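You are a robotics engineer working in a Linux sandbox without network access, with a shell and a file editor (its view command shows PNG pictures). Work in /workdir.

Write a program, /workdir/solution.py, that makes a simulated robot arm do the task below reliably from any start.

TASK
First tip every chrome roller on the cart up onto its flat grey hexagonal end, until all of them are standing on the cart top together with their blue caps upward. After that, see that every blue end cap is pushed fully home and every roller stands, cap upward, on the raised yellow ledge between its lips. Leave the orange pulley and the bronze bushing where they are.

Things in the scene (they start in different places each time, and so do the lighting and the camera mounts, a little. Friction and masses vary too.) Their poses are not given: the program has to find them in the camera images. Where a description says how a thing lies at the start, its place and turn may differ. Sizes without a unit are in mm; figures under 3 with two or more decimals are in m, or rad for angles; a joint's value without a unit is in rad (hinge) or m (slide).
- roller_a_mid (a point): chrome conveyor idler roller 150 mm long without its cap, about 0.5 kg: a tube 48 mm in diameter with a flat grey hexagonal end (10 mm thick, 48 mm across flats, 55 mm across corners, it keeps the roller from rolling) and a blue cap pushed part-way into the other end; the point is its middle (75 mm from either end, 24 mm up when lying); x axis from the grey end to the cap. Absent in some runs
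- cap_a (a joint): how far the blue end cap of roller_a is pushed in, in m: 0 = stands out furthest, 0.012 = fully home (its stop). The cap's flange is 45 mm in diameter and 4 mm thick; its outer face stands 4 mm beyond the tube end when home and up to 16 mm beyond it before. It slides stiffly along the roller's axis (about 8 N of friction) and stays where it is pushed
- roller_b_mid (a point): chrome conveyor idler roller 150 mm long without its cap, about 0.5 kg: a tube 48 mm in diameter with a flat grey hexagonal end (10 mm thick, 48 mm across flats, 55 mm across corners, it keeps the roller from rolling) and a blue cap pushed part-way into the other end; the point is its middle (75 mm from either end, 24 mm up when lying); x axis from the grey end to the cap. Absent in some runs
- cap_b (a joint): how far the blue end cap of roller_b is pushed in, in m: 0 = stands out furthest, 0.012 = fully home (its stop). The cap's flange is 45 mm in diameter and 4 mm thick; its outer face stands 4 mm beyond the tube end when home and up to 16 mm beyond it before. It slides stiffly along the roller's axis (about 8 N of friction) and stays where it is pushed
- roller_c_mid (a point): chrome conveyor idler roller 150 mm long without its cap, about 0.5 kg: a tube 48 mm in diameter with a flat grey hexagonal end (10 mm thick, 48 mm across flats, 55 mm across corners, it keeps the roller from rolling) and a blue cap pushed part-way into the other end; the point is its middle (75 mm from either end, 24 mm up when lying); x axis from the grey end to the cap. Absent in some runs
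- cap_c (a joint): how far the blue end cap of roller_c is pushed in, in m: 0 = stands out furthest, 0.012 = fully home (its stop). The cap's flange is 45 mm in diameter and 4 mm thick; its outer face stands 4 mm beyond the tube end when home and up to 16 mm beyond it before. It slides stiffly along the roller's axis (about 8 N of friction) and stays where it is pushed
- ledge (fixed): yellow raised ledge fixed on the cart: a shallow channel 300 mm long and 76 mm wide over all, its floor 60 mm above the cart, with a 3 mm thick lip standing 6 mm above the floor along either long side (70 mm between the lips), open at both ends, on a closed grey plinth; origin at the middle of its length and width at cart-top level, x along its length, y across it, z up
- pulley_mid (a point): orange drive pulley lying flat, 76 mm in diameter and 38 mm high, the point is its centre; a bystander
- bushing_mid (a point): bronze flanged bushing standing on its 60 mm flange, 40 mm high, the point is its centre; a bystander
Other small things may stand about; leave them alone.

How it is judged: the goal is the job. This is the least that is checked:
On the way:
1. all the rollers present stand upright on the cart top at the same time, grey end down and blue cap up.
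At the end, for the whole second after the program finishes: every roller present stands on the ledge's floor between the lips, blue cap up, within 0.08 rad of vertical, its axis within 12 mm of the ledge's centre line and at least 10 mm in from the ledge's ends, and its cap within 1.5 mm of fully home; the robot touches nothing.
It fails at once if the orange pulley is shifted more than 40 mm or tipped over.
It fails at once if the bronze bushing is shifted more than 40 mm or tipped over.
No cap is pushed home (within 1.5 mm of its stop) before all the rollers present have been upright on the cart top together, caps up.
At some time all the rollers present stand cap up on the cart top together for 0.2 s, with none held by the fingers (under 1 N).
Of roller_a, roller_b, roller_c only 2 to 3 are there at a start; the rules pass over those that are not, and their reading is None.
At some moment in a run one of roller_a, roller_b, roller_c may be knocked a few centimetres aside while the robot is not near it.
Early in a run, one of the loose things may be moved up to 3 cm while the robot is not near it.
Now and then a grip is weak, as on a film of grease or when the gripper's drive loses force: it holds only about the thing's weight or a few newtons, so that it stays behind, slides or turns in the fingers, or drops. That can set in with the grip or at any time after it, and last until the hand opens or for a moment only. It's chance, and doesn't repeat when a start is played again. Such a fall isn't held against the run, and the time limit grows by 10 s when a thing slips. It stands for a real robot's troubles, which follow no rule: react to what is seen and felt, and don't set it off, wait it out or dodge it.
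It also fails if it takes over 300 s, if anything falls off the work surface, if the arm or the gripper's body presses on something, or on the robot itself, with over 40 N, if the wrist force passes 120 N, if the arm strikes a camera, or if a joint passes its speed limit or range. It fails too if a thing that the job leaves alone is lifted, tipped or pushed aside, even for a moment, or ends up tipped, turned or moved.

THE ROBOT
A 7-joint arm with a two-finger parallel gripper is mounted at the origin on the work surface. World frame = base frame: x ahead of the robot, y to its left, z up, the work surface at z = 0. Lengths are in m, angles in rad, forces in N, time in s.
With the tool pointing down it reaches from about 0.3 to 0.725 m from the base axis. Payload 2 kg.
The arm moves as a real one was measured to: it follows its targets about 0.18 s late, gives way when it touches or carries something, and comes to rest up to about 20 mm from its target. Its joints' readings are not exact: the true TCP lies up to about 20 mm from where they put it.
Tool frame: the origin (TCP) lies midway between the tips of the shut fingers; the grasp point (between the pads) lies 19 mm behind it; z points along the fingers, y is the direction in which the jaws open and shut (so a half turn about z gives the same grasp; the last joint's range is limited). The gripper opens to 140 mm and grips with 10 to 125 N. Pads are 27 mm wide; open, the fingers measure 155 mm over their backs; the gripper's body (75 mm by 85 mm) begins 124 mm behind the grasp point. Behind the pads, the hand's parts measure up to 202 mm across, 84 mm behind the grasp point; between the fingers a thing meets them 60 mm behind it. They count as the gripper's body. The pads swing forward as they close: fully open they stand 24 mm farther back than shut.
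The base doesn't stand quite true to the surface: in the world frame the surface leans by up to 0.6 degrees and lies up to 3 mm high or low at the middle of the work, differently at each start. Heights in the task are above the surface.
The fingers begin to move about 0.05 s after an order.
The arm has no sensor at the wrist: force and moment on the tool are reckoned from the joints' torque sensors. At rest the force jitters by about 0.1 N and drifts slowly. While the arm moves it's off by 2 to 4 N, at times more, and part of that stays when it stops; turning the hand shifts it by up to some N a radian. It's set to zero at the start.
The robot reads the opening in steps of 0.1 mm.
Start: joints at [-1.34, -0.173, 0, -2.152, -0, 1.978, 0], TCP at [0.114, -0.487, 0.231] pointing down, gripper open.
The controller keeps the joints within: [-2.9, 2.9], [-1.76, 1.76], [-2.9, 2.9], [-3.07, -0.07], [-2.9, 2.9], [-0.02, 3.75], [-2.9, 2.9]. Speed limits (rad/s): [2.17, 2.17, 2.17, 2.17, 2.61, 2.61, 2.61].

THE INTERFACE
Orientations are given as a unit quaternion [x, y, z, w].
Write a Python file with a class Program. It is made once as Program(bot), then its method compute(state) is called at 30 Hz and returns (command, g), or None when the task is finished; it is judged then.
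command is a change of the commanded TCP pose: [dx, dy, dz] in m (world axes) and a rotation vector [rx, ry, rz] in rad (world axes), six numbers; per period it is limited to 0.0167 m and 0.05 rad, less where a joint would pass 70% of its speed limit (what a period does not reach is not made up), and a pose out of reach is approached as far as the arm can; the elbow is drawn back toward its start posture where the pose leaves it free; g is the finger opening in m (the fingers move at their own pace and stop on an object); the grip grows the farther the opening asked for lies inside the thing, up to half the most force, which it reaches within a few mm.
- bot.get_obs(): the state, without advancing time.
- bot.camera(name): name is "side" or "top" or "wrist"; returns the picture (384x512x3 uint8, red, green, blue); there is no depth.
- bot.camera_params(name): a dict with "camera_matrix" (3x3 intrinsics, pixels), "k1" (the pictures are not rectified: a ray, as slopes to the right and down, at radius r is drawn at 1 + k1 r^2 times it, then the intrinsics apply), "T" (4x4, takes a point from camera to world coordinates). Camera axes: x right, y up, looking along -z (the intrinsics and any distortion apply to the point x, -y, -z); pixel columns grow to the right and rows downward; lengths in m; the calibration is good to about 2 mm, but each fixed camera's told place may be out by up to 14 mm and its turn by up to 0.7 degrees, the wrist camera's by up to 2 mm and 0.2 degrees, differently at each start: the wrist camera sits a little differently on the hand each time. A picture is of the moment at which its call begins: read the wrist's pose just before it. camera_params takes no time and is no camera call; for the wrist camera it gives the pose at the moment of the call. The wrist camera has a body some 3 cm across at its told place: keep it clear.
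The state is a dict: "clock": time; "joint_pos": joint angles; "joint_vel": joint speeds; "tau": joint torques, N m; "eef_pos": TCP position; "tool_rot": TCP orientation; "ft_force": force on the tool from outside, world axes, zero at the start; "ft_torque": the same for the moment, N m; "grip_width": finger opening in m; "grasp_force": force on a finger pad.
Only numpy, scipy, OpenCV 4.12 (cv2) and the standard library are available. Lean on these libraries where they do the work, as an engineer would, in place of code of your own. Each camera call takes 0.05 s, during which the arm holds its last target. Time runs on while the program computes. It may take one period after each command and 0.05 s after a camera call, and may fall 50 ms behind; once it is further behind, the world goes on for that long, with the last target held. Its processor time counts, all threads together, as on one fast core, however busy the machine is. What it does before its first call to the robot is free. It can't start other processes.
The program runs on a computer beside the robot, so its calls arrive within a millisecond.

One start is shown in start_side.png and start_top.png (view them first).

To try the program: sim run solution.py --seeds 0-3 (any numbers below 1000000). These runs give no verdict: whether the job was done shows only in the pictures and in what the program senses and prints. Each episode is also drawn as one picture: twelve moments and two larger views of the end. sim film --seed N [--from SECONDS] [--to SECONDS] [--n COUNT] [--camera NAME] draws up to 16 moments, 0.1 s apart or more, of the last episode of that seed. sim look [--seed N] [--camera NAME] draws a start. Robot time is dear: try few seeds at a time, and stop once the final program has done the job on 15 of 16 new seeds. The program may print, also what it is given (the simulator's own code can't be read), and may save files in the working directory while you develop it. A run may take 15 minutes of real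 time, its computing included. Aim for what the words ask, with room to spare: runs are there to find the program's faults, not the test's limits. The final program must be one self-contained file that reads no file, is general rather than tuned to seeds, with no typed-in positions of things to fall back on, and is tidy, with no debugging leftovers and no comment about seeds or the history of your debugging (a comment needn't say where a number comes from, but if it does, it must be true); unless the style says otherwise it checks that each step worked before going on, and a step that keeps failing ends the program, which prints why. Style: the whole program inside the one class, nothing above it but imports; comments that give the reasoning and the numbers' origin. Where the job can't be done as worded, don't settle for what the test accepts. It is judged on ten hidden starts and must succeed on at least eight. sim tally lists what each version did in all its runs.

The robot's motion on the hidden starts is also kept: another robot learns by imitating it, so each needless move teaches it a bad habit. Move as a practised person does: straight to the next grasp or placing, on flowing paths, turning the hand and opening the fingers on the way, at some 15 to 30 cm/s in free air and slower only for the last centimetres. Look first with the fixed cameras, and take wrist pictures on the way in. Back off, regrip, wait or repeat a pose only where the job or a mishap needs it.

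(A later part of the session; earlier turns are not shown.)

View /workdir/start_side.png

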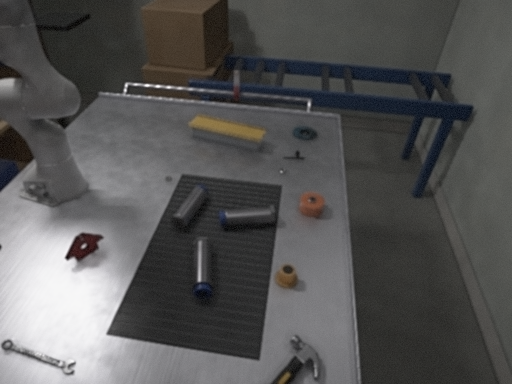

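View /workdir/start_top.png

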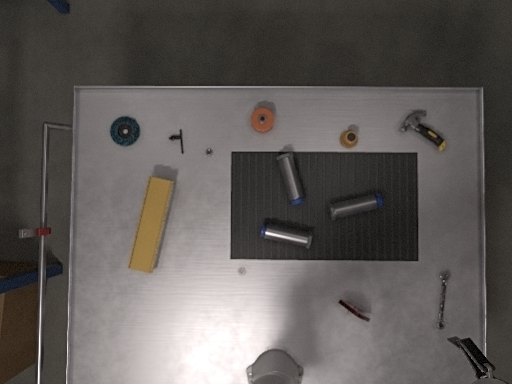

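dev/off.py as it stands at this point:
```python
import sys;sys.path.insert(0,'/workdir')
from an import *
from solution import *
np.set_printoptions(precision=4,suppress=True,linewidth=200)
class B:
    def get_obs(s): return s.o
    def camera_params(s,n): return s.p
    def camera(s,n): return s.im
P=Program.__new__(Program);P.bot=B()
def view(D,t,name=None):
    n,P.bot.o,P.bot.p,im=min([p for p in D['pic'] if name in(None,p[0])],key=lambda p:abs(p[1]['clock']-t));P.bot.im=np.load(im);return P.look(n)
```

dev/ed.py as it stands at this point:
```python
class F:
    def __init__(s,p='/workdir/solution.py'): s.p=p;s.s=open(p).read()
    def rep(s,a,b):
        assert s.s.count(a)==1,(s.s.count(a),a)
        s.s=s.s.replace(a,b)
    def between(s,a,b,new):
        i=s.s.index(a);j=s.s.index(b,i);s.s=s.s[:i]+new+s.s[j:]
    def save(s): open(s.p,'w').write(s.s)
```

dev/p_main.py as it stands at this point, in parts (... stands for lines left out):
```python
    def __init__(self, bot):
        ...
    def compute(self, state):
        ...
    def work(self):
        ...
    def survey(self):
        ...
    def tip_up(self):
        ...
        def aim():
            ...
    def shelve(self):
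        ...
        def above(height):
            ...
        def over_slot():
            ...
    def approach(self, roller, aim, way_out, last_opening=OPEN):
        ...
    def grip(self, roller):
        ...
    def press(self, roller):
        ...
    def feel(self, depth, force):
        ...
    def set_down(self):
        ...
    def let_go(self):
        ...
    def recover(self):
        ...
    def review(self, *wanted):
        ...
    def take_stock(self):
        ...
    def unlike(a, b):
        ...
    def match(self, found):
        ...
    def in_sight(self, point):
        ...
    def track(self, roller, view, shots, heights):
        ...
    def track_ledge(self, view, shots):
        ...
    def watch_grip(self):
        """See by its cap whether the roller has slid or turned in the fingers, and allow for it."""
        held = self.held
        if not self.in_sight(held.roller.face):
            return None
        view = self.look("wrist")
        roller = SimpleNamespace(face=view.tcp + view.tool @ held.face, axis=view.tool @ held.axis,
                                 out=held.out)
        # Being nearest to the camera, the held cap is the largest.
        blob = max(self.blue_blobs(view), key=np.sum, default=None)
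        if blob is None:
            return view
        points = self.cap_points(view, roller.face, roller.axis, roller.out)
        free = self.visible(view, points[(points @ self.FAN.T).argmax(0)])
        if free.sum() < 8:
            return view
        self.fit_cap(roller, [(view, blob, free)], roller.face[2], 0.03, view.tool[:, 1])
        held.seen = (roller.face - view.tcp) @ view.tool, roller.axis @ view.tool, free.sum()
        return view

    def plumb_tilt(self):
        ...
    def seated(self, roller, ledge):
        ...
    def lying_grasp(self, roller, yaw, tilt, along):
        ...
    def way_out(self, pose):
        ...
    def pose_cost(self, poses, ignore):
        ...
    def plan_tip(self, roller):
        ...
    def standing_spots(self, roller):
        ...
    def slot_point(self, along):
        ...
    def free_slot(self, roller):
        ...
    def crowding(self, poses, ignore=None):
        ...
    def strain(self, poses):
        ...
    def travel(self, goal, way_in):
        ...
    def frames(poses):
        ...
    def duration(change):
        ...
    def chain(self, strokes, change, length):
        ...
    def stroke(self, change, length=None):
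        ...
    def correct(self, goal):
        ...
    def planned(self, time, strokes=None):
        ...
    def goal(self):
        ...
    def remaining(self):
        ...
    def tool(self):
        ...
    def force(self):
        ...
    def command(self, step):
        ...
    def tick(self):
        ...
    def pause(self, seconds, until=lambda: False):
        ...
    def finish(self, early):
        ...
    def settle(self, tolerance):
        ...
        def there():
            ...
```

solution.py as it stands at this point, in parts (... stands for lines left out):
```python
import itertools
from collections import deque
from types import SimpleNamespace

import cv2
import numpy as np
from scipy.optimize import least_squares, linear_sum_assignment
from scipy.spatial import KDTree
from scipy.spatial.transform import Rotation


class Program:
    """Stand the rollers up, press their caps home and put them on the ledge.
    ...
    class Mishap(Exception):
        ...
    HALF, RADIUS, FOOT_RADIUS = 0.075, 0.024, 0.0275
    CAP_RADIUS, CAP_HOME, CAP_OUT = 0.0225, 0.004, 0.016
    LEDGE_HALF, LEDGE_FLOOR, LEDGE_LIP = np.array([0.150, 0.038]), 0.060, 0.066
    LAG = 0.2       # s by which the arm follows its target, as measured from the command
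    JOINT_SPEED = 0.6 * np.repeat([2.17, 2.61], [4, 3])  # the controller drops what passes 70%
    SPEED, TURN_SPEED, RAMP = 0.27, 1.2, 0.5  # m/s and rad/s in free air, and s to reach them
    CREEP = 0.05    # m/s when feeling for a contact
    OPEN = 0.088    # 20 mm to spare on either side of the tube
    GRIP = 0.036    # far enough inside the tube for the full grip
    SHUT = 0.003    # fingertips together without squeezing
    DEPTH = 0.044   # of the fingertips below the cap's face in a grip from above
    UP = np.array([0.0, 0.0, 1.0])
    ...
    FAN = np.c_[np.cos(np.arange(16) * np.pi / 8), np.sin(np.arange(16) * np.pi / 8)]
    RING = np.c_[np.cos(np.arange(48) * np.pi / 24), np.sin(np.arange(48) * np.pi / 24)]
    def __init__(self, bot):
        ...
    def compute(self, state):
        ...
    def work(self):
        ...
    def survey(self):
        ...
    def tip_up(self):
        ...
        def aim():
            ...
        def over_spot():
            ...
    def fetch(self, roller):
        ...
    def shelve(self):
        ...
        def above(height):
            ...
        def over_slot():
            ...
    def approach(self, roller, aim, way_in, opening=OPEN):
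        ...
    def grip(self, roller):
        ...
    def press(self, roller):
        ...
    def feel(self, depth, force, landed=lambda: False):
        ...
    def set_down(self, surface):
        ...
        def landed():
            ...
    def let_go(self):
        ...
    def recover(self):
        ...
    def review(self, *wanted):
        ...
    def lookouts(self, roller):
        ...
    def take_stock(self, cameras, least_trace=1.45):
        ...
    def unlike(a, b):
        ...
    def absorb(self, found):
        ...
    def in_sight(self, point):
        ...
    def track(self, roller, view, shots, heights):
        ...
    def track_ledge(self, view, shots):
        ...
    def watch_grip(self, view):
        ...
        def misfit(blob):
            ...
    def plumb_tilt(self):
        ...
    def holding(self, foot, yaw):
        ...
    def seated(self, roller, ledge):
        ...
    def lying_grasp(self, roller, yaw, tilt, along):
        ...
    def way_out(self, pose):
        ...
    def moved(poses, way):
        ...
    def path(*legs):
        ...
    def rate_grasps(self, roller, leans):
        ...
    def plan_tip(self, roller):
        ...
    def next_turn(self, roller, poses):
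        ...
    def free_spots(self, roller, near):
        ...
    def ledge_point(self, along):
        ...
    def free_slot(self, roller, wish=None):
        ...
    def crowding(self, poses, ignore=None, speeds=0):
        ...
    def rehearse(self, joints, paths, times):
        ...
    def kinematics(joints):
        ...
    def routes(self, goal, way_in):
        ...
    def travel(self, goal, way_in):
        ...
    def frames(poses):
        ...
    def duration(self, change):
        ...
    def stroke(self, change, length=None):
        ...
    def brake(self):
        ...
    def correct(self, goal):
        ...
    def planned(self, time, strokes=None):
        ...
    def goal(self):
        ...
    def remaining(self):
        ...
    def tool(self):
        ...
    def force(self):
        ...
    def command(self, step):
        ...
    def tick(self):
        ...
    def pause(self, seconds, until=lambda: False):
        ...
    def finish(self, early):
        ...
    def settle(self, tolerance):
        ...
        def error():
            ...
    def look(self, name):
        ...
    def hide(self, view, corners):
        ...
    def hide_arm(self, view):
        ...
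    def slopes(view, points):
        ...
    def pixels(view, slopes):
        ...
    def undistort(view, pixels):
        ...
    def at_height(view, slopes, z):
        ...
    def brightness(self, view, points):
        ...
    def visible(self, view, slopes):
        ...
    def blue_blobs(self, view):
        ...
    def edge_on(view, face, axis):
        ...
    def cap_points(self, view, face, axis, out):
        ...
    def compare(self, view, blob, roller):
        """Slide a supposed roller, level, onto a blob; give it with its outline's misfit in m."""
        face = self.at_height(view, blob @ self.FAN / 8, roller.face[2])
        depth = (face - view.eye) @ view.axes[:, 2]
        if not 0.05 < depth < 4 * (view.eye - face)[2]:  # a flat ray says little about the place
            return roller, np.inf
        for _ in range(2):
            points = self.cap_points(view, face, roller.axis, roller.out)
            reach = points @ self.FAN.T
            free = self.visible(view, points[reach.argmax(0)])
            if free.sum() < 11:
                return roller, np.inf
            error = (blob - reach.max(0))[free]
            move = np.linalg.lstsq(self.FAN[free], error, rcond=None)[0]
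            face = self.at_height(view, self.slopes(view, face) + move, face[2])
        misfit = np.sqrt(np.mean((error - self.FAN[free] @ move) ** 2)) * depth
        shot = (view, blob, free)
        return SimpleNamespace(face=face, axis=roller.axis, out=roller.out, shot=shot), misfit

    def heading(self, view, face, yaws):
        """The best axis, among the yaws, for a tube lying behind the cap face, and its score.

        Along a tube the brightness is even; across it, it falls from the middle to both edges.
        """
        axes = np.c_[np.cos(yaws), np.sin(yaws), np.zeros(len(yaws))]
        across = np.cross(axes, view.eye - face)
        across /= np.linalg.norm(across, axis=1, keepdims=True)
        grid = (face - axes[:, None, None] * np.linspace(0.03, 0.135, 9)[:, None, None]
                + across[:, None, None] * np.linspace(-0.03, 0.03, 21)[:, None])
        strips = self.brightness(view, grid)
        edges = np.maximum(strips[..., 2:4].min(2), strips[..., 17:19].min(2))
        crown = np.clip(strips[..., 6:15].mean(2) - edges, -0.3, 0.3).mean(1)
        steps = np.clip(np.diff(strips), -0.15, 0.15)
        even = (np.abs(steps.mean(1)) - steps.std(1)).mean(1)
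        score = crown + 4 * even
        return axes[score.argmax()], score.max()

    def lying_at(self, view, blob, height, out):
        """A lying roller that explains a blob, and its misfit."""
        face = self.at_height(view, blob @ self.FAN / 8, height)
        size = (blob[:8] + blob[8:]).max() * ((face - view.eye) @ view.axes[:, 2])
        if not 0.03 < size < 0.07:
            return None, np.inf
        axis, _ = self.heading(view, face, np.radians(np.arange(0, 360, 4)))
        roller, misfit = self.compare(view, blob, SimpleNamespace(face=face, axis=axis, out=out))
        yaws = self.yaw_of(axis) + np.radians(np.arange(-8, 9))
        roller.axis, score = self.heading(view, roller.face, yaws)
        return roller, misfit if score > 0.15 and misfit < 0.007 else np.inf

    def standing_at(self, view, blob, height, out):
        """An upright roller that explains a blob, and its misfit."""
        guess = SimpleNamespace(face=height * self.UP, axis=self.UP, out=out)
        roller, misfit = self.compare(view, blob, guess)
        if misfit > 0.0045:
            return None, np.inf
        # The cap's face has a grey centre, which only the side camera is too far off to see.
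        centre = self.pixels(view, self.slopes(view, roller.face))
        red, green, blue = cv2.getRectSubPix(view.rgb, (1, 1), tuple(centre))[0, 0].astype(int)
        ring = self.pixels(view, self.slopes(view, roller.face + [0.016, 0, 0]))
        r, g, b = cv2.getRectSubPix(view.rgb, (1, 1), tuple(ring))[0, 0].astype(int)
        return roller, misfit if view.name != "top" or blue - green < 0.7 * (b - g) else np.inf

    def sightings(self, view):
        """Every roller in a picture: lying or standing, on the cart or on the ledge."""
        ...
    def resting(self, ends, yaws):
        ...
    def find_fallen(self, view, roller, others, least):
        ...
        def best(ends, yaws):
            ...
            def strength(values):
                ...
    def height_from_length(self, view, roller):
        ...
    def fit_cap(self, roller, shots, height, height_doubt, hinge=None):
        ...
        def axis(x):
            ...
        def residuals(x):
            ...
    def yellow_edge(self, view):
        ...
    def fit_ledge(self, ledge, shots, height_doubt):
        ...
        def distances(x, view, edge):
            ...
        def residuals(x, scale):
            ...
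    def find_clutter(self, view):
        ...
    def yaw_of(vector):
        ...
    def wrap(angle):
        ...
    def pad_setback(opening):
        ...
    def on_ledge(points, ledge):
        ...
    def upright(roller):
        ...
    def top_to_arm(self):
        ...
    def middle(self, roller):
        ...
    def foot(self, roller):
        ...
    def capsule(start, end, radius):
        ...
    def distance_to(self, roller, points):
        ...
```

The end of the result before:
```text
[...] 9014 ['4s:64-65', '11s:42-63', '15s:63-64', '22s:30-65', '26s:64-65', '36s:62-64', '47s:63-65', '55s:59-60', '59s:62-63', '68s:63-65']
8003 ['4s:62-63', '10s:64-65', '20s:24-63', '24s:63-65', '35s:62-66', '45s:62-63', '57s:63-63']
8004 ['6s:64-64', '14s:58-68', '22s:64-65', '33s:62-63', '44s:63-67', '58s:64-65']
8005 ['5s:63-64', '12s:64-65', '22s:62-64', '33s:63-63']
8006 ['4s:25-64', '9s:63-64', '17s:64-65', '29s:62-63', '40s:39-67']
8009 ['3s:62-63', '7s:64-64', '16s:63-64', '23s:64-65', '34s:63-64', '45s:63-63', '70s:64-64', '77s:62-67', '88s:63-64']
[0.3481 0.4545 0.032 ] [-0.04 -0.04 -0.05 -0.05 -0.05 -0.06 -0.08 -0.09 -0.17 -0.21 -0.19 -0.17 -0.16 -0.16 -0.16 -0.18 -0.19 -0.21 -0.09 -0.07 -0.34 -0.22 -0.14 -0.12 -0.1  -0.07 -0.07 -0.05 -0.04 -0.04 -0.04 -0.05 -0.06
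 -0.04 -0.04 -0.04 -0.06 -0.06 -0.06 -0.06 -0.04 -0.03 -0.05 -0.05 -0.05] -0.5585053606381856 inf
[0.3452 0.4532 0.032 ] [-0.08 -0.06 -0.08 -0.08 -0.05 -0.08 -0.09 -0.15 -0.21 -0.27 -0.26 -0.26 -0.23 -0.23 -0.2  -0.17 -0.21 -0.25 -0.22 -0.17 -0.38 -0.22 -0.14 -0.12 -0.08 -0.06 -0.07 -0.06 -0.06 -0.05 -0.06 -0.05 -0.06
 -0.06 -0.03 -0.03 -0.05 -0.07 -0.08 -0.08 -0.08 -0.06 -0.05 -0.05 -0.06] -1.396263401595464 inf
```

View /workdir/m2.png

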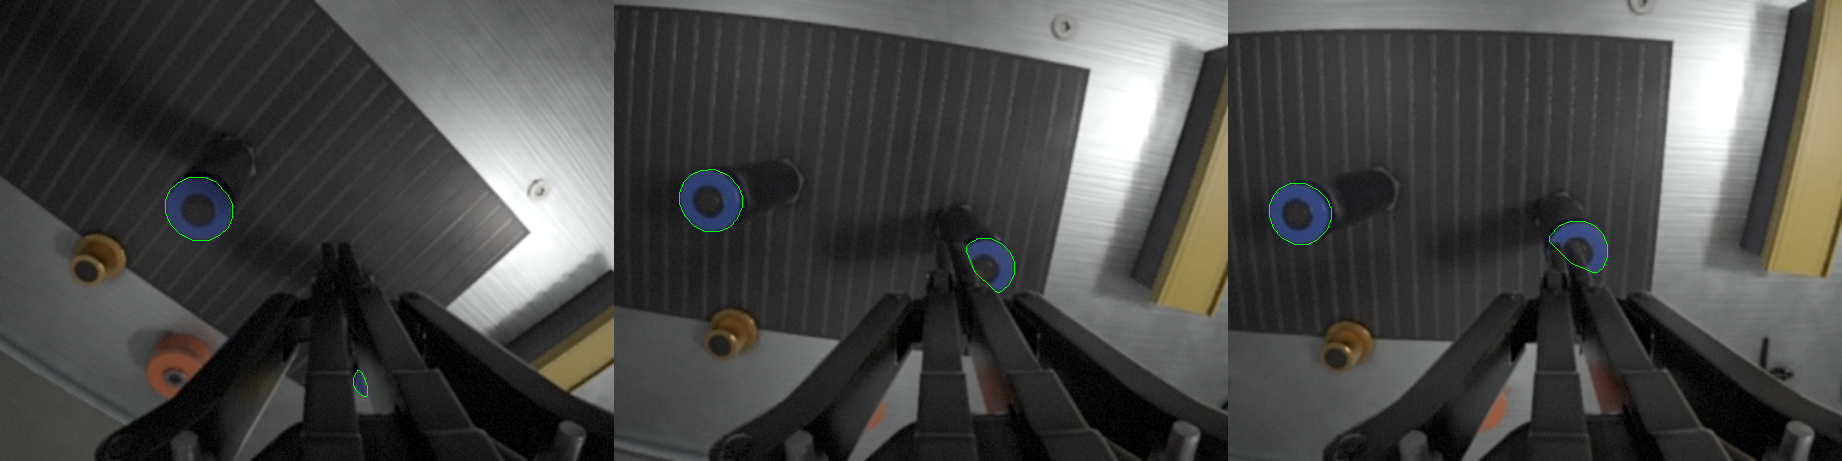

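```bash
cd /workdir; cat > dev/thd.py <<'E'
from off import *
import time
tot=[];T=[]
for s in (7,8,10,13,14,15,8003,8004,8005,8006,8009,9009):
    D=load(s);view(D,0,'top');P.rollers=[];P.floor=0;P.survey();R=P.rollers;P.floor=.004
    if s==8009: R=R+[SimpleNamespace(face=np.array([.346,.453,.03]),axis=np.array([np.cos(2.66),np.sin(2.66),0]),pressed=True)];P.rollers=R
    E=[];miss=0
    for n,o,p,im in D['pic']:
        t=o['clock']
        if n!='wrist' or o['grasp_force']>5 or not(t<19 or s==8009 and 50<t<70): continue
        v=view(D,t,'wrist');t0=time.process_time();f=[x for x in P.sightings(v) if x.axis[2]<.5];T.append(time.process_time()-t0)
        for x in f:
            r=min(R,key=lambda r:np.linalg.norm(r.face-x.face))
            if np.linalg.norm(r.face-x.face)>.06: miss+=1;continue
            e=np.degrees(P.wrap(P.yaw_of(x.axis)-P.yaw_of(r.axis)));E.append(e)
            if t>50 or abs(e)>8: print('     ',s,round(t,2),round(e),round(x.misfit*1e3,1),x.shot[2].sum())
    print(s,len(E),'false',miss,'med',np.median(np.abs(E)).round(1))
print(np.mean(T),np.max(T))
for s in range(1,17):
    d=pickle.load(open(f'/workdir/data/s{s}.pkl','rb'));P.bot.o=d['obs'];P.bot.p,P.bot.im=d['top'];P.rollers=[];P.floor=0;P.survey();v=P.look('top')
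    print(s,[(round(np.degrees(P.yaw_of(r.axis))),float(np.max(P.heading(v,r.face,np.array([P.yaw_of(r.axis)]))[1]).round(2))) for r in P.rollers],end='; ')
E
python3 dev/thd.py; python3 - <<'E'
import sys;sys.path.insert(0,'dev')
from ed import F
f=F()
f.between("    def heading(self","    def standing_at",'''    def heading(self, view, face, yaws):
        """Level axes for the yaws, and how much like a tube it looks behind the cap along each.

        A tube's brightness changes across it but not along it, and against a darker ground it
        falls from the middle to both edges.
        """
        axes = np.c_[np.cos(yaws), np.sin(yaws), np.zeros(len(yaws))]
        ray = (view.eye - face) / np.linalg.norm(view.eye - face)
        across = np.cross(axes, ray)
        foreshortening = np.linalg.norm(across, axis=1, keepdims=True)
        across /= foreshortening
        grid = (face - axes[:, None, None] * np.linspace(0.04, 0.135, 9)[:, None, None]
                + across[:, None, None] * np.linspace(-0.03, 0.03, 21)[:, None])
        strips = self.brightness(view, grid)
        further = self.brightness(view, grid + (0.003 * axes / foreshortening)[:, None, None])
        grain = (np.minimum(np.abs(np.diff(strips)), 0.15).mean((1, 2))
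                 - np.minimum(np.abs(further - strips), 0.15).mean((1, 2)))
        edges = np.maximum(strips[..., 2:4].min(2), strips[..., 17:19].min(2))
        crown = np.clip(strips[..., 6:15].mean(2) - edges, -0.3, 0.3).mean(1)
        return axes, 5 * grain + np.maximum(crown, 0)

    def lying_at(self, view, blob, height, out):
        """A lying roller that explains a blob, and its misfit."""
        face = self.at_height(view, blob @ self.FAN / 8, height)
        size = (blob[:8] + blob[8:]).max() * ((face - view.eye) @ view.axes[:, 2])
        if not 0.028 < size < 0.07:
            return None, np.inf
        axes, scores = self.heading(view, face, np.radians(np.arange(0, 360, 6)))
        peaks = np.flatnonzero(scores == maximum_filter1d(scores, 9, mode="wrap"))
        trials = [(*self.compare(view, blob, SimpleNamespace(face=face, axis=axes[i], out=out)),
                   scores[i]) for i in peaks[np.argsort(-scores[peaks])[:3]]]
        weight = 150 if view.name == "wrist" else 30  # from close by, the cap's shape says more
        roller, misfit, _ = max(trials, key=lambda trial: trial[2] - weight * trial[1])
        yaws = self.yaw_of(roller.axis) + np.radians(np.arange(-9, 10))
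        axes, scores = self.heading(view, roller.face, yaws)
        roller.axis = axes[scores.argmax()]
        plausible = misfit < 0.007 and scores.max() > (0.08 if misfit < 0.002 else 0.2)
        return roller, misfit if plausible else np.inf

''')
f.rep("from scipy.optimize","from scipy.ndimage import maximum_filter1d\nfrom scipy.optimize")
f.rep("if free.sum() < 11:","if free.sum() < 8:")
f.save()
E
echo; echo NEW; python3 dev/thd.py
```

```text
      7 2.77 8 3.1 16
7 20 false 0 med 1.0
8 20 false 0 med 1.0
10 18 false 0 med 1.0
13 12 false 0 med 0.0
14 23 false 0 med 1.0
15 13 false 0 med 1.0
8003 12 false 0 med 1.0
      8004 11.25 116 6.3 16
8004 14 false 0 med 2.0
8005 11 false 0 med 1.0
8006 11 false 0 med 0.0
      8009 68.46 -3 0.7 16
      8009 68.74 -2 0.6 16
      8009 68.96 -2 0.5 16
      8009 69.17 -3 0.3 16
8009 37 false 2 med 1.0
9009 25 false 0 med 1.0
0.009753686611336033 0.023303956999999986
1 [(-106, 0.58), (-6, 0.57)]; 2 [(112, 0.6), (61, 0.57), (58, 0.29)]; 3 [(51, 0.53), (-110, 0.57), (90, 0.58)]; 4 [(-66, 0.58), (-118, 0.55), (56, 0.66)]; 5 [(121, 0.51), (38, 0.61)]; 6 [(-32, 0.53), (143, 0.51)]; 7 [(0, 0.55), (-155, 0.55), (30, 0.43)]; 8 [(118, 0.71), (129, 0.69), (-66, 0.61)]; 9 [(-103, 0.6), (-107, 0.54), (-53, 0.53)]; 10 [(-4, 0.54), (-35, 0.47), (68, 0.53)]; 11 [(-107, 0.29), (113, 0.71), (-120, 0.45)]; 12 [(77, 0.63), (-84, 0.51), (-89, 0.56)]; 13 [(80, 0.56), (130, 0.54), (-162, 0.66)]; 14 [(136, 0.61), (119, 0.64), (-130, 0.68)]; 15 [(178, 0.62), (-126, 0.61)]; 16 [(-169, 0.53), (-56, 0.59), (-139, 0.57)]; 
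NEW
Traceback (most recent call last):
  File "/workdir/dev/thd.py", line 5, in <module>
    D=load(s);view(D,0,'top');P.rollers=[];P.floor=0;P.survey();R=P.rollers;P.floor=.004
                                                     ~~~~~~~~^^
  File "/workdir/solution.py", line 127, in survey
    raise self.Mishap("the top camera does not show the ledge and two or three rollers")
solution.Program.Mishap: the top camera does not show the ledge and two or three rollers
```

```bash
cd /workdir && wc -l solution.py && sed -n 1,480p solution.py
```

```bash
cd /workdir && sed -n 481,930p solution.py
```

```bash
cd /workdir && sed -n 931,1400p solution.py; cat dev/thd.py dev/off.py dev/ed.py
```

```text
1350 solution.py
import itertools
from collections import deque
from types import SimpleNamespace

import cv2
import numpy as np
from scipy.ndimage import maximum_filter1d
from scipy.optimize import least_squares, linear_sum_assignment
from scipy.spatial import KDTree
from scipy.spatial.transform import Rotation


class Program:
    """Stand the rollers up, press their caps home and put them on the ledge.

    A lying roller is gripped at its middle with the hand leaning over its cap, so that a quarter
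    turn about the jaw axis stands it up. Once all stand, each cap is pressed with the shut
    fingertips, and the roller is gripped from above and carried to the ledge.

    The fixed cameras give the plan. They and the joint readings are each out by up to 2 cm, so
    every grasp and placing is aimed with wrist pictures taken on the way in, and heights are felt.

    The jaw axis is always level, so a hand pose is (x, y, z, yaw, tilt); a positive tilt leans the
    wrist toward tool x. A roller is the centre of its cap's `face`, its `axis` toward the cap, and
    how far the face stands `out` of the tube. The steps are generators that yield once a period
    and raise Mishap when a check fails.
    """

    class Mishap(Exception):
        """A step did not have the result it should have."""

    # Sizes from the task description, in m.
    HALF, RADIUS, FOOT_RADIUS = 0.075, 0.024, 0.0275
    CAP_RADIUS, CAP_HOME, CAP_OUT = 0.0225, 0.004, 0.016
    LEDGE_HALF, LEDGE_FLOOR, LEDGE_LIP = np.array([0.150, 0.038]), 0.060, 0.066
    LAG = 0.2       # s by which the arm follows its target, as measured from the command
    JOINT_SPEED = 0.6 * np.repeat([2.17, 2.61], [4, 3])  # the controller drops what passes 70%
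    SPEED, TURN_SPEED, RAMP = 0.27, 1.2, 0.5  # m/s and rad/s in free air, and s to reach them
    CREEP = 0.05    # m/s when feeling for a contact
    OPEN = 0.088    # 20 mm to spare on either side of the tube
    GRIP = 0.036    # far enough inside the tube for the full grip
    SHUT = 0.003    # fingertips together without squeezing
    DEPTH = 0.044   # of the fingertips below the cap's face in a grip from above
    UP = np.array([0.0, 0.0, 1.0])
    # An outline in a picture is described by how far it reaches in each of these directions.
    FAN = np.c_[np.cos(np.arange(16) * np.pi / 8), np.sin(np.arange(16) * np.pi / 8)]
    RING = np.c_[np.cos(np.arange(48) * np.pi / 24), np.sin(np.arange(48) * np.pi / 24)]

    def __init__(self, bot):
        cv2.setNumThreads(1)
        self.bot = bot
        self.state = bot.get_obs()
        self.sent = np.array(self.state["eef_pos"]), Rotation.from_quat(self.state["tool_rot"])
        # The planned pose is `origin` plus the part done so far of each overlapping stroke.
        self.origin = np.r_[self.sent[0], self.yaw_of(self.sent[1].apply([1, 0, 0])), 0]
        self.home, self.start_joints = self.origin.copy(), np.array(self.state["joint_pos"])
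        self.strokes, self.time, self.pace = [], 0.0, 1.0
        self.trail = deque([np.r_[self.state["clock"] - 1, self.origin]], maxlen=12)
        self.trim, self.trimming, self.sag = np.zeros(6), np.ones(6), 0.0
        self.forces = deque([np.zeros(3)], maxlen=8)
        self.opening = self.state["grip_width"]
        self.rollers, self.current, self.held = [], None, None
        self.floor = 0.0  # the cart top's height as the arm reads it
        self.ledge = self.ledge_from_top = self.clutter = self.bare_cart = None
        self.job = self.work()

    def compute(self, state):
        # The plan waits for the arm after a pause for a picture and where a joint is at its speed.
        step = min(state["clock"] - self.state["clock"], 0.06) * self.pace
        self.state, self.time = state, self.time + step
        self.forces.append(np.array(state["ft_force"]))
        try:
            next(self.job)
        except StopIteration:
            return None
        except self.Mishap as why:
            print(f"Giving up: {why}")
            return None
        return self.command(step), self.opening

    # ---------------------------------------------------------------- the job

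    def work(self):
        self.survey()
        mishaps, upset = 0, False
        while True:
            try:
                if upset:
                    yield from self.recover()
                    upset = False
                elif not all(map(self.upright, self.rollers)):
                    yield from self.tip_up()
                elif not all(r.placed for r in self.rollers):
                    yield from self.shelve()
                else:
                    break
            except self.Mishap as why:
                mishaps, upset = mishaps + 1, True
                if mishaps > 9 or self.state["clock"] > 280:
                    raise
                print(f"{self.state['clock']:.1f} s: {why}; trying again")
        yield from self.finish(-self.LAG)
        print(f"Done: {len(self.rollers)} rollers stand on the ledge with their caps home")

    def survey(self):
        """Find the ledge, the rollers and the bystanders with the top camera."""
        for _ in range(3):
            view = self.look("top")
            edge = self.yellow_edge(view)
            if edge is None:
                continue
            points = self.at_height(view, edge, self.LEDGE_FLOOR)[:, :2].astype(np.float32)
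            centre, (width, height), angle = cv2.minAreaRect(points)
            yaw = np.arctan(np.tan(np.radians(angle + 90 * (height > width))))  # away from the base
            self.ledge, fitting = self.fit_ledge(np.r_[centre, 0, yaw], [(view, edge)], 0.001)
            self.ledge_from_top = self.ledge
            self.rollers = [
                SimpleNamespace(face=r.face, axis=r.axis, out=r.out, pressed=False, placed=False,
                                origin=self.middle(r), turn=0.0, fetched=False)
                for r in self.sightings(view)]
            if fitting > 0.6 and 2 <= len(self.rollers) <= 3:
                self.clutter = KDTree(self.find_clutter(view))
                for roller in self.rollers:
                    self.hide(view, self.capsule(roller.face, self.foot(roller), 0.05))
                self.bare_cart = cv2.inpaint(view.rgb[..., 1].copy(), view.hidden, 2, cv2.INPAINT_NS)
                return
        raise self.Mishap("the top camera does not show the ledge and two or three rollers")

    def tip_up(self):
        """Stand one lying roller on the cart."""
        plans = []
        for roller in self.rollers:
            if not self.upright(roller):
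                plans.append((*self.plan_tip(roller), roller))
                yield from self.tick()
        cost, (yaw, tilt, along), stand, roller = min(plans, key=lambda plan: plan[0])
        self.current = roller
        # A cap that is already home shows only to a camera on its side.
        awkward = cost > 22 or (roller.pressed and tilt > 0)
        if self.middle(roller)[2] > self.floor + 0.06 or abs(roller.axis[2]) > 0.2 or (
                awkward and not roller.fetched):
            return (yield from self.fetch(roller))
        roller.fetched = False

        def aim():
            return self.lying_grasp(roller, yaw, tilt, along)

        def over_spot():
            return self.holding(np.r_[stand[:2], self.floor + 0.022], stand[2])

        yield from self.approach(roller, aim, self.way_out(aim()))
        self.floor = self.middle(roller)[2] - self.RADIUS
        yield from self.grip(roller)
        self.stroke(0.085 * self.UP)
        yield from self.finish(0.5)
        arrival = self.travel(over_spot(), 0.005 * self.UP)
        for moment in np.arange(arrival - 0.3, self.time, -0.55)[::-1]:
            yield from self.pause(moment - self.time)
            if self.in_sight(roller.face):
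                self.watch_grip(self.look("wrist"))
                self.correct(over_spot())
        yield from self.finish(0.15)
        yield from self.set_down(self.floor)
        yield from self.review(roller)

    def fetch(self, roller):
        """Lay a roller that has fallen awkwardly back on the open cart, going by the top camera."""
        options, grasps, _, costs = self.rate_grasps(roller, np.arange(-36, 37, 12))
        slant = np.abs(self.frames(grasps)[..., 2] @ roller.axis)
        grasp = grasps[np.argmin(costs + 2 * np.abs(options[:, 1]) + 50 * (slant > 0.7))]
        self.opening = self.OPEN
        self.travel(grasp, self.way_out(grasp))
        yield from self.settle(0.004)
        yield from self.grip(roller)
        self.stroke(0.07 * self.UP)
        yield from self.finish(0.3)
        spots, spot_costs = self.free_spots(roller, roller.origin)
        level = np.arctan(-self.held.axis[2] / self.held.axis[0])
        i, turn = (a.ravel() for a in np.meshgrid(range(len(spots)), np.arange(-2.4, 2.5, 0.3)))
        ends = np.c_[spots[i], np.full(len(i), self.floor + 0.035), grasp[3] + turn,
                     np.full(len(i), level)]
        times = self.duration(ends - self.goal())
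        _, strain = self.rehearse(self.state["joint_pos"], np.linspace(self.goal(), ends, 16), times)
        # Lying crosswise to the arm, it is easiest to tip up.
        radial = np.cos(self.yaw_of(roller.axis) + turn - self.yaw_of(ends.T)) ** 2
        costs = spot_costs[i] + times + strain + self.crowding(ends) + 4 * radial
        self.travel(ends[costs.argmin()], 0.04 * self.UP)
        yield from self.finish(0.15)
        yield from self.set_down(self.floor)
        roller.axis = np.r_[roller.axis[:2] / np.hypot(*roller.axis[:2]), 0]
        roller.face[2], roller.fetched = self.floor + self.RADIUS, True

    def shelve(self):
        """Press one standing roller's cap home and carry the roller to the ledge."""
        # Taking the nearest to the ledge first leaves the way free for the others.
        roller = min((r for r in self.rollers if not r.placed),
                     key=lambda r: np.linalg.norm(self.on_ledge(r.face, self.ledge) * [0.3, 1]))
        self.current = roller
        # Jaws across the ledge centre the roller between the lips and miss its neighbours there.
        # Gripped across the hexagon's flats, it has 11 mm to spare on either side instead of 7.5.
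        turns = np.radians(np.arange(-90, 91, 6))
        poses = np.array([[*(roller.face - self.DEPTH * self.UP), self.ledge[3] + turn, 0]
                          for turn in turns])
        widths = self.FOOT_RADIUS * np.cos(self.wrap(6 * (poses[:, 3] - roller.turn)) / 6)
        yaw = poses[np.argmin(self.crowding(poses) + np.abs(turns) + 300 * widths), 3]

        def above(height):
            return np.r_[roller.face + height * self.UP, yaw, 0]

        def over_slot():
            return self.holding(self.ledge_point(slot) + 0.018 * self.UP, self.ledge[3])

        if roller.pressed:
            yield from self.approach(roller, lambda: above(-self.DEPTH), 0.1 * self.UP)
        else:
            # Coming in a little beyond the cap keeps the fingertips from hiding it.
            way_in = self.frames(above(0)) @ [0.02, 0, -0.045]
            yield from self.approach(roller, lambda: above(0.015), way_in, self.SHUT)
            yield from self.press(roller)
            self.stroke(above(-self.DEPTH) - self.goal())
            yield from self.settle(0.004)
        yield from self.grip(roller)
        self.watch_grip(self.look("wrist"))
        self.stroke(max(self.ledge[2] + 0.1 - self.foot(roller)[2], 0.03) * self.UP)
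        # A roller that stays behind must be noticed before a sideways move drags it over.
        yield from self.finish(0.3)
        self.watch_grip(self.look("wrist"))
        slot = self.free_slot(roller)
        arrival, shots = self.travel(over_slot(), 0.03 * self.UP), []
        for early in (2.7, 2.1, 1.55, 1.2, 0.85, 0.55, 0.25):
            if arrival - early < self.time - 0.1:
                continue
            yield from self.pause(arrival - early - self.time)
            if early == 1.55:  # a last look at the ledge before the arm hides it from above
                yield from self.take_stock(("top", "side"))
                if abs(self.free_slot(roller, slot) - slot) > 0.012:
                    slot = self.free_slot(roller, slot)
                    self.brake()
                    arrival = self.travel(over_slot(), 0.03 * self.UP)
                continue
            view = self.look("wrist")
            self.watch_grip(view)
            if early < 1.55:
                self.track_ledge(view, shots)
            self.correct(over_slot())
        if not shots:
            raise self.Mishap("the wrist camera did not find the ledge")
        yield from self.settle(0.004)
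        sway = yield from self.set_down(self.ledge_point(slot)[2])
        roller.placed = self.seated(roller, self.ledge) and sway < 0.009  # on a lip it leans 19 mm
        if not roller.placed:
            raise self.Mishap("the roller is not seated between the lips")
        yield from self.review(roller)

    def approach(self, roller, aim, way_in, opening=OPEN):
        """Go to aim(), correcting it with wrist pictures of the roller on the way in."""
        self.opening = self.OPEN
        arrival, shots, heights = self.travel(aim(), way_in), [], []
        for early in (1.6, 1.25, 0.95, 0.72, 0.52, 0.35):
            if arrival - early < self.time - 0.1:
                continue
            yield from self.pause(arrival - early - self.time)
            # The fingers may shut once they are above the roller that they have just let go.
            if all(self.distance_to(r, self.state["eef_pos"]) > 0.02 for r in self.rollers):
                self.opening = opening
            if self.in_sight(roller.face) and self.track(roller, self.look("wrist"), shots, heights):
                self.correct(aim())
        if not shots:
            if roller.pressed and not self.upright(roller):  # its cap's end may have been a guess
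                roller.face, roller.axis = self.foot(roller), -roller.axis
            raise self.Mishap("the wrist camera did not find the roller's cap")
        self.opening = opening
        yield from self.settle(0.004)

    def grip(self, roller):
        self.opening, self.trimming = self.GRIP, np.zeros(6)
        yield from self.pause(1.0, lambda: self.state["grasp_force"] > 25
                              and self.state["grip_width"] < 0.055)
        yield from self.pause(0.06)
        self.trimming = np.ones(6)
        if not 0.043 < self.state["grip_width"] < 0.055:  # the pads give some 3 mm
            raise self.Mishap("the fingers did not close on the tube")
        # From here on the roller is known in the tool frame, centred by the jaws.
        turn = roller.turn - self.goal()[3] if self.upright(roller) else 0  # it lies on a flat
        face = (roller.face - self.state["eef_pos"]) @ self.tool() * [1, 0, 1]
        axis = roller.axis @ self.tool() * [1, 0, 1]
        self.held = SimpleNamespace(
            roller=roller, face=face, axis=axis / np.linalg.norm(axis), out=roller.out, turn=turn,
            watched=False)

    def press(self, roller):
        """Push the cap down until it stands still under well over its 8 N of friction."""
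        yield from self.feel(0.08, 19)
        for _ in range(6):
            height = self.state["eef_pos"][2]
            yield from self.pause(0.16)
            if height - self.state["eef_pos"][2] < 0.0005 and self.force()[2] > 18:
                break
            self.origin[2] -= 0.004
        else:
            raise self.Mishap("the cap did not come to its stop")
        height = self.state["eef_pos"][2]
        if abs(height - (roller.face[2] - roller.out + self.CAP_HOME)) > 0.018:
            raise self.Mishap("the fingertips did not stop at the height of a seated cap")
        roller.face[2], roller.out, roller.pressed = height, self.CAP_HOME, True
        self.floor = self.foot(roller)[2]
        self.stroke((height + 0.009 - self.trim[2] - self.goal()[2]) * self.UP, 0.35)
        yield from self.pause(0.6, lambda: self.force()[2] < 4)
        self.opening = self.OPEN
        yield from self.pause(0.8, lambda: self.state["grip_width"] > 0.04)
        self.trimming = np.ones(6)

    def feel(self, depth, force, landed=lambda: False):
        """Go down until the upward force has grown by `force`, or by 3 N if landed() agrees."""
        before, start = np.median(self.forces, axis=0)[2], self.time
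        while (push := self.force()[2] - before) < (3 if landed() else force):
            if (self.time - start) * self.CREEP > depth:
                raise self.Mishap("the hand met nothing on the way down")
            self.trimming = np.array([1, 1, 0, 1, 1, 1]) * (push < 3)  # giving way is no error
            then = self.time
            yield from self.tick()
            self.origin[2] -= self.CREEP * (self.time - then)

    def set_down(self, surface):
        """Lower the held roller until it is carried from below, let go; give how far its cap sways."""
        heights = deque(maxlen=5)

        def landed():
            # A tilted hand is so soft that the force grows slowly; the foot's stopping tells sooner.
            heights.append(self.foot(self.held.roller)[2])
            return len(heights) == 5 and np.ptp(heights) < 0.001 and heights[-1] < surface + 0.009

        yield from self.feel(0.1, 7.5, landed)  # its weight is about 5 N
        roller = self.held.roller
        roller.turn = self.held.turn + self.goal()[3]
        if self.upright(roller):
            roller.face, roller.axis = self.foot(roller) + (2 * self.HALF + roller.out) * self.UP, self.UP
        left_at = roller.face.copy()
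        yield from self.let_go()
        for early in (0.5, 0.15, -0.3):  # only one that is still rocking needs a second look
            yield from self.finish(early)
            self.track(roller, self.look("wrist"), [], [])
            roller.face[2] = left_at[2]  # felt, so better than seen
            sway = abs((roller.face - left_at) @ self.tool()[:, 1])
            if sway < 0.007:
                break
        return sway

    def let_go(self):
        """Open the fingers and start drawing them clear."""
        self.held, self.opening, self.trimming = None, self.OPEN, np.zeros(6)
        # Without the load's allowance, and freed from the contact, the hand would sink.
        self.stroke(np.clip(self.state["eef_pos"][2] - self.goal()[2], 0, 0.03) * self.UP, 0.2)
        yield from self.pause(0.6, lambda: self.state["grip_width"] > 0.062)
        self.stroke(0.7 * self.way_out(self.goal()), 0.8)
        yield from self.pause(0.25)
        self.trimming = np.ones(6)

    def recover(self):
        """Stop, free the hand and find the rollers again."""
        self.origin, self.strokes = self.planned(self.time - self.LAG), []
        self.trimming = np.zeros(6)
        if self.held and self.foot(self.held.roller)[2] > self.floor + 0.01:
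            self.stroke([0, 0, 0, 0, (self.plumb_tilt() - self.goal()[4])
                         * self.upright(self.held.roller)])
            yield from self.finish(0)
            if np.linalg.norm(self.force()) < 12:
                yield from self.feel(0.3, 7.5)
        yield from self.let_go()
        self.trimming = np.zeros(6)
        yield from self.finish(-self.LAG)
        self.trimming = np.ones(6)
        yield from self.review(self.current)

    # ---------------------------------------------------------------- keeping track

    def review(self, *wanted):
        """Bring all rollers up to date; if one that matters is out of sight, go and look for it."""
        # Before the first cap is pressed, and at the end, every roller must be seen standing.
        if all(map(self.upright, self.rollers)) and (
                all(r.placed for r in self.rollers) or not any(r.pressed for r in self.rollers)):
            wanted = self.rollers
        for attempt in range(4):
            # With the arm well out of the way, a fainter trace of a roller will do.
            unseen = yield from self.take_stock(("wrist", "top", "side"), 1.45 - 0.1 * attempt)
            lost = [r for r in unseen if any(r is w for w in wanted)]
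            if not lost:
                return
            if attempt < 3:
                self.travel(self.lookouts(lost[0])[attempt], np.zeros(3))
                yield from self.finish(0)
        raise self.Mishap("a roller cannot be found")

    def lookouts(self, roller):
        """Poses to search from: out of the top camera's way, above the last place, and the start."""
        bearing = self.yaw_of(roller.face)
        aside = bearing + (0.9 if bearing < -0.3 else -0.9)
        return [*(np.r_[0.5 * np.cos(b), 0.5 * np.sin(b), 0.3, b, 0] for b in (aside, bearing)),
                self.home]

    def take_stock(self, cameras, least_trace=1.45):
        """Match what the cameras show to the known rollers; give those not seen."""
        unseen = {i for i, r in enumerate(self.rollers) if not (self.held and r is self.held.roller)}
        views, strays = {}, []
        for name in cameras:
            if name == "side" and not unseen:
                break
            views[name] = self.look(name)
            found = self.sightings(views[name])
            pairs = self.absorb(found)
            unseen -= set(pairs)
            if name != "side":
                strays += [s for s in found if not any(s is p for p in pairs.values())]
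            yield from self.tick()
        top = views["top"]
        self.hide_arm(top)
        gone = {i for i in unseen if self.visible(top, self.slopes(top, self.rollers[i].face))}
        # A roller gone from a place in plain view, or just handled, may show up somewhere else.
        for stray in strays:
            loose = [i for i in unseen if i in gone or self.rollers[i] is self.current]
            if loose and all(self.unlike(r, stray) > 0.06
                             for i, r in enumerate(self.rollers) if i not in loose):
                index = min(loose, key=lambda i: self.unlike(self.rollers[i], stray))
                roller = self.rollers[index]
                roller.face, roller.axis, roller.placed = stray.face, stray.axis, False
                unseen.remove(index)
        # Or it may lie with its cap hidden.
        for index in sorted(gone & unseen):
            others = [r for i, r in enumerate(self.rollers) if i not in gone & unseen]
            if self.find_fallen(top, self.rollers[index], others, least_trace):
                unseen.remove(index)
        return [self.rollers[i] for i in unseen]

    @staticmethod
    def unlike(a, b):
        return np.linalg.norm(a.face - b.face) + 0.05 * np.linalg.norm(a.axis - b.axis)

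    def absorb(self, found):
        """Pair sightings with the rollers, by index, and take over the moves that they show."""
        cost = np.reshape([self.unlike(r, s) for r in self.rollers for s in found],
                          (len(self.rollers), -1))
        limit = 0.1  # a camera's error plus a knock
        pairs = {i: found[j] for i, j in zip(*linear_sum_assignment(np.minimum(cost, limit)))
                 if cost[i, j] < limit}
        for index, seen in pairs.items():
            roller, view = self.rollers[index], seen.shot[0]
            ray = view.eye - seen.face
            # What the camera's own error can explain; the side camera only tells that one stands.
            doubt = {"wrist": 0.02 * np.hypot(*ray[:2]) / ray[2], "top": 0.04, "side": np.inf}
            if roller.placed and view.name == "top":
                roller.face = seen.face - self.top_to_arm()
                roller.placed = self.seated(roller, self.ledge_from_top)
                roller.face = seen.face
            elif not roller.placed and self.unlike(roller, seen) > doubt[view.name]:
                roller.face, roller.axis = seen.face, seen.axis
        return pairs

    def in_sight(self, point):
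        """Whether a wrist picture now would show a point from near enough."""
        pose = np.array(self.bot.camera_params("wrist")["T"])
        x, y, z = (point - pose[:3, 3]) @ pose[:3, :3]
        return -z < 0.5 and abs(x) < -0.7 * z and abs(y) < -0.55 * z

    def track(self, roller, view, shots, heights):
        """Add a wrist picture to those of a roller and refine its place; False if it is not seen."""
        expected = roller.face.copy()
        pairs = self.absorb(self.sightings(view))
        target = next((seen for i, seen in pairs.items() if self.rollers[i] is roller), None)
        if target is None:
            return False
        ray = (view.eye - target.face) / np.linalg.norm(view.eye - target.face)
        if ray @ target.axis < -0.3:  # the tube hides too much of the cap
            return False
        if np.linalg.norm(np.cross(target.face - expected, ray)) > 0.015:  # it has been moved
            shots.clear()
        shots.append(target.shot)
        height = target.face[2]
        self.fit_cap(target, shots[-4:], height, 0.01)
        if not self.upright(target):
            overhead = abs(ray @ np.cross(self.UP, target.axis)) < 0.35 * ray[2]
```

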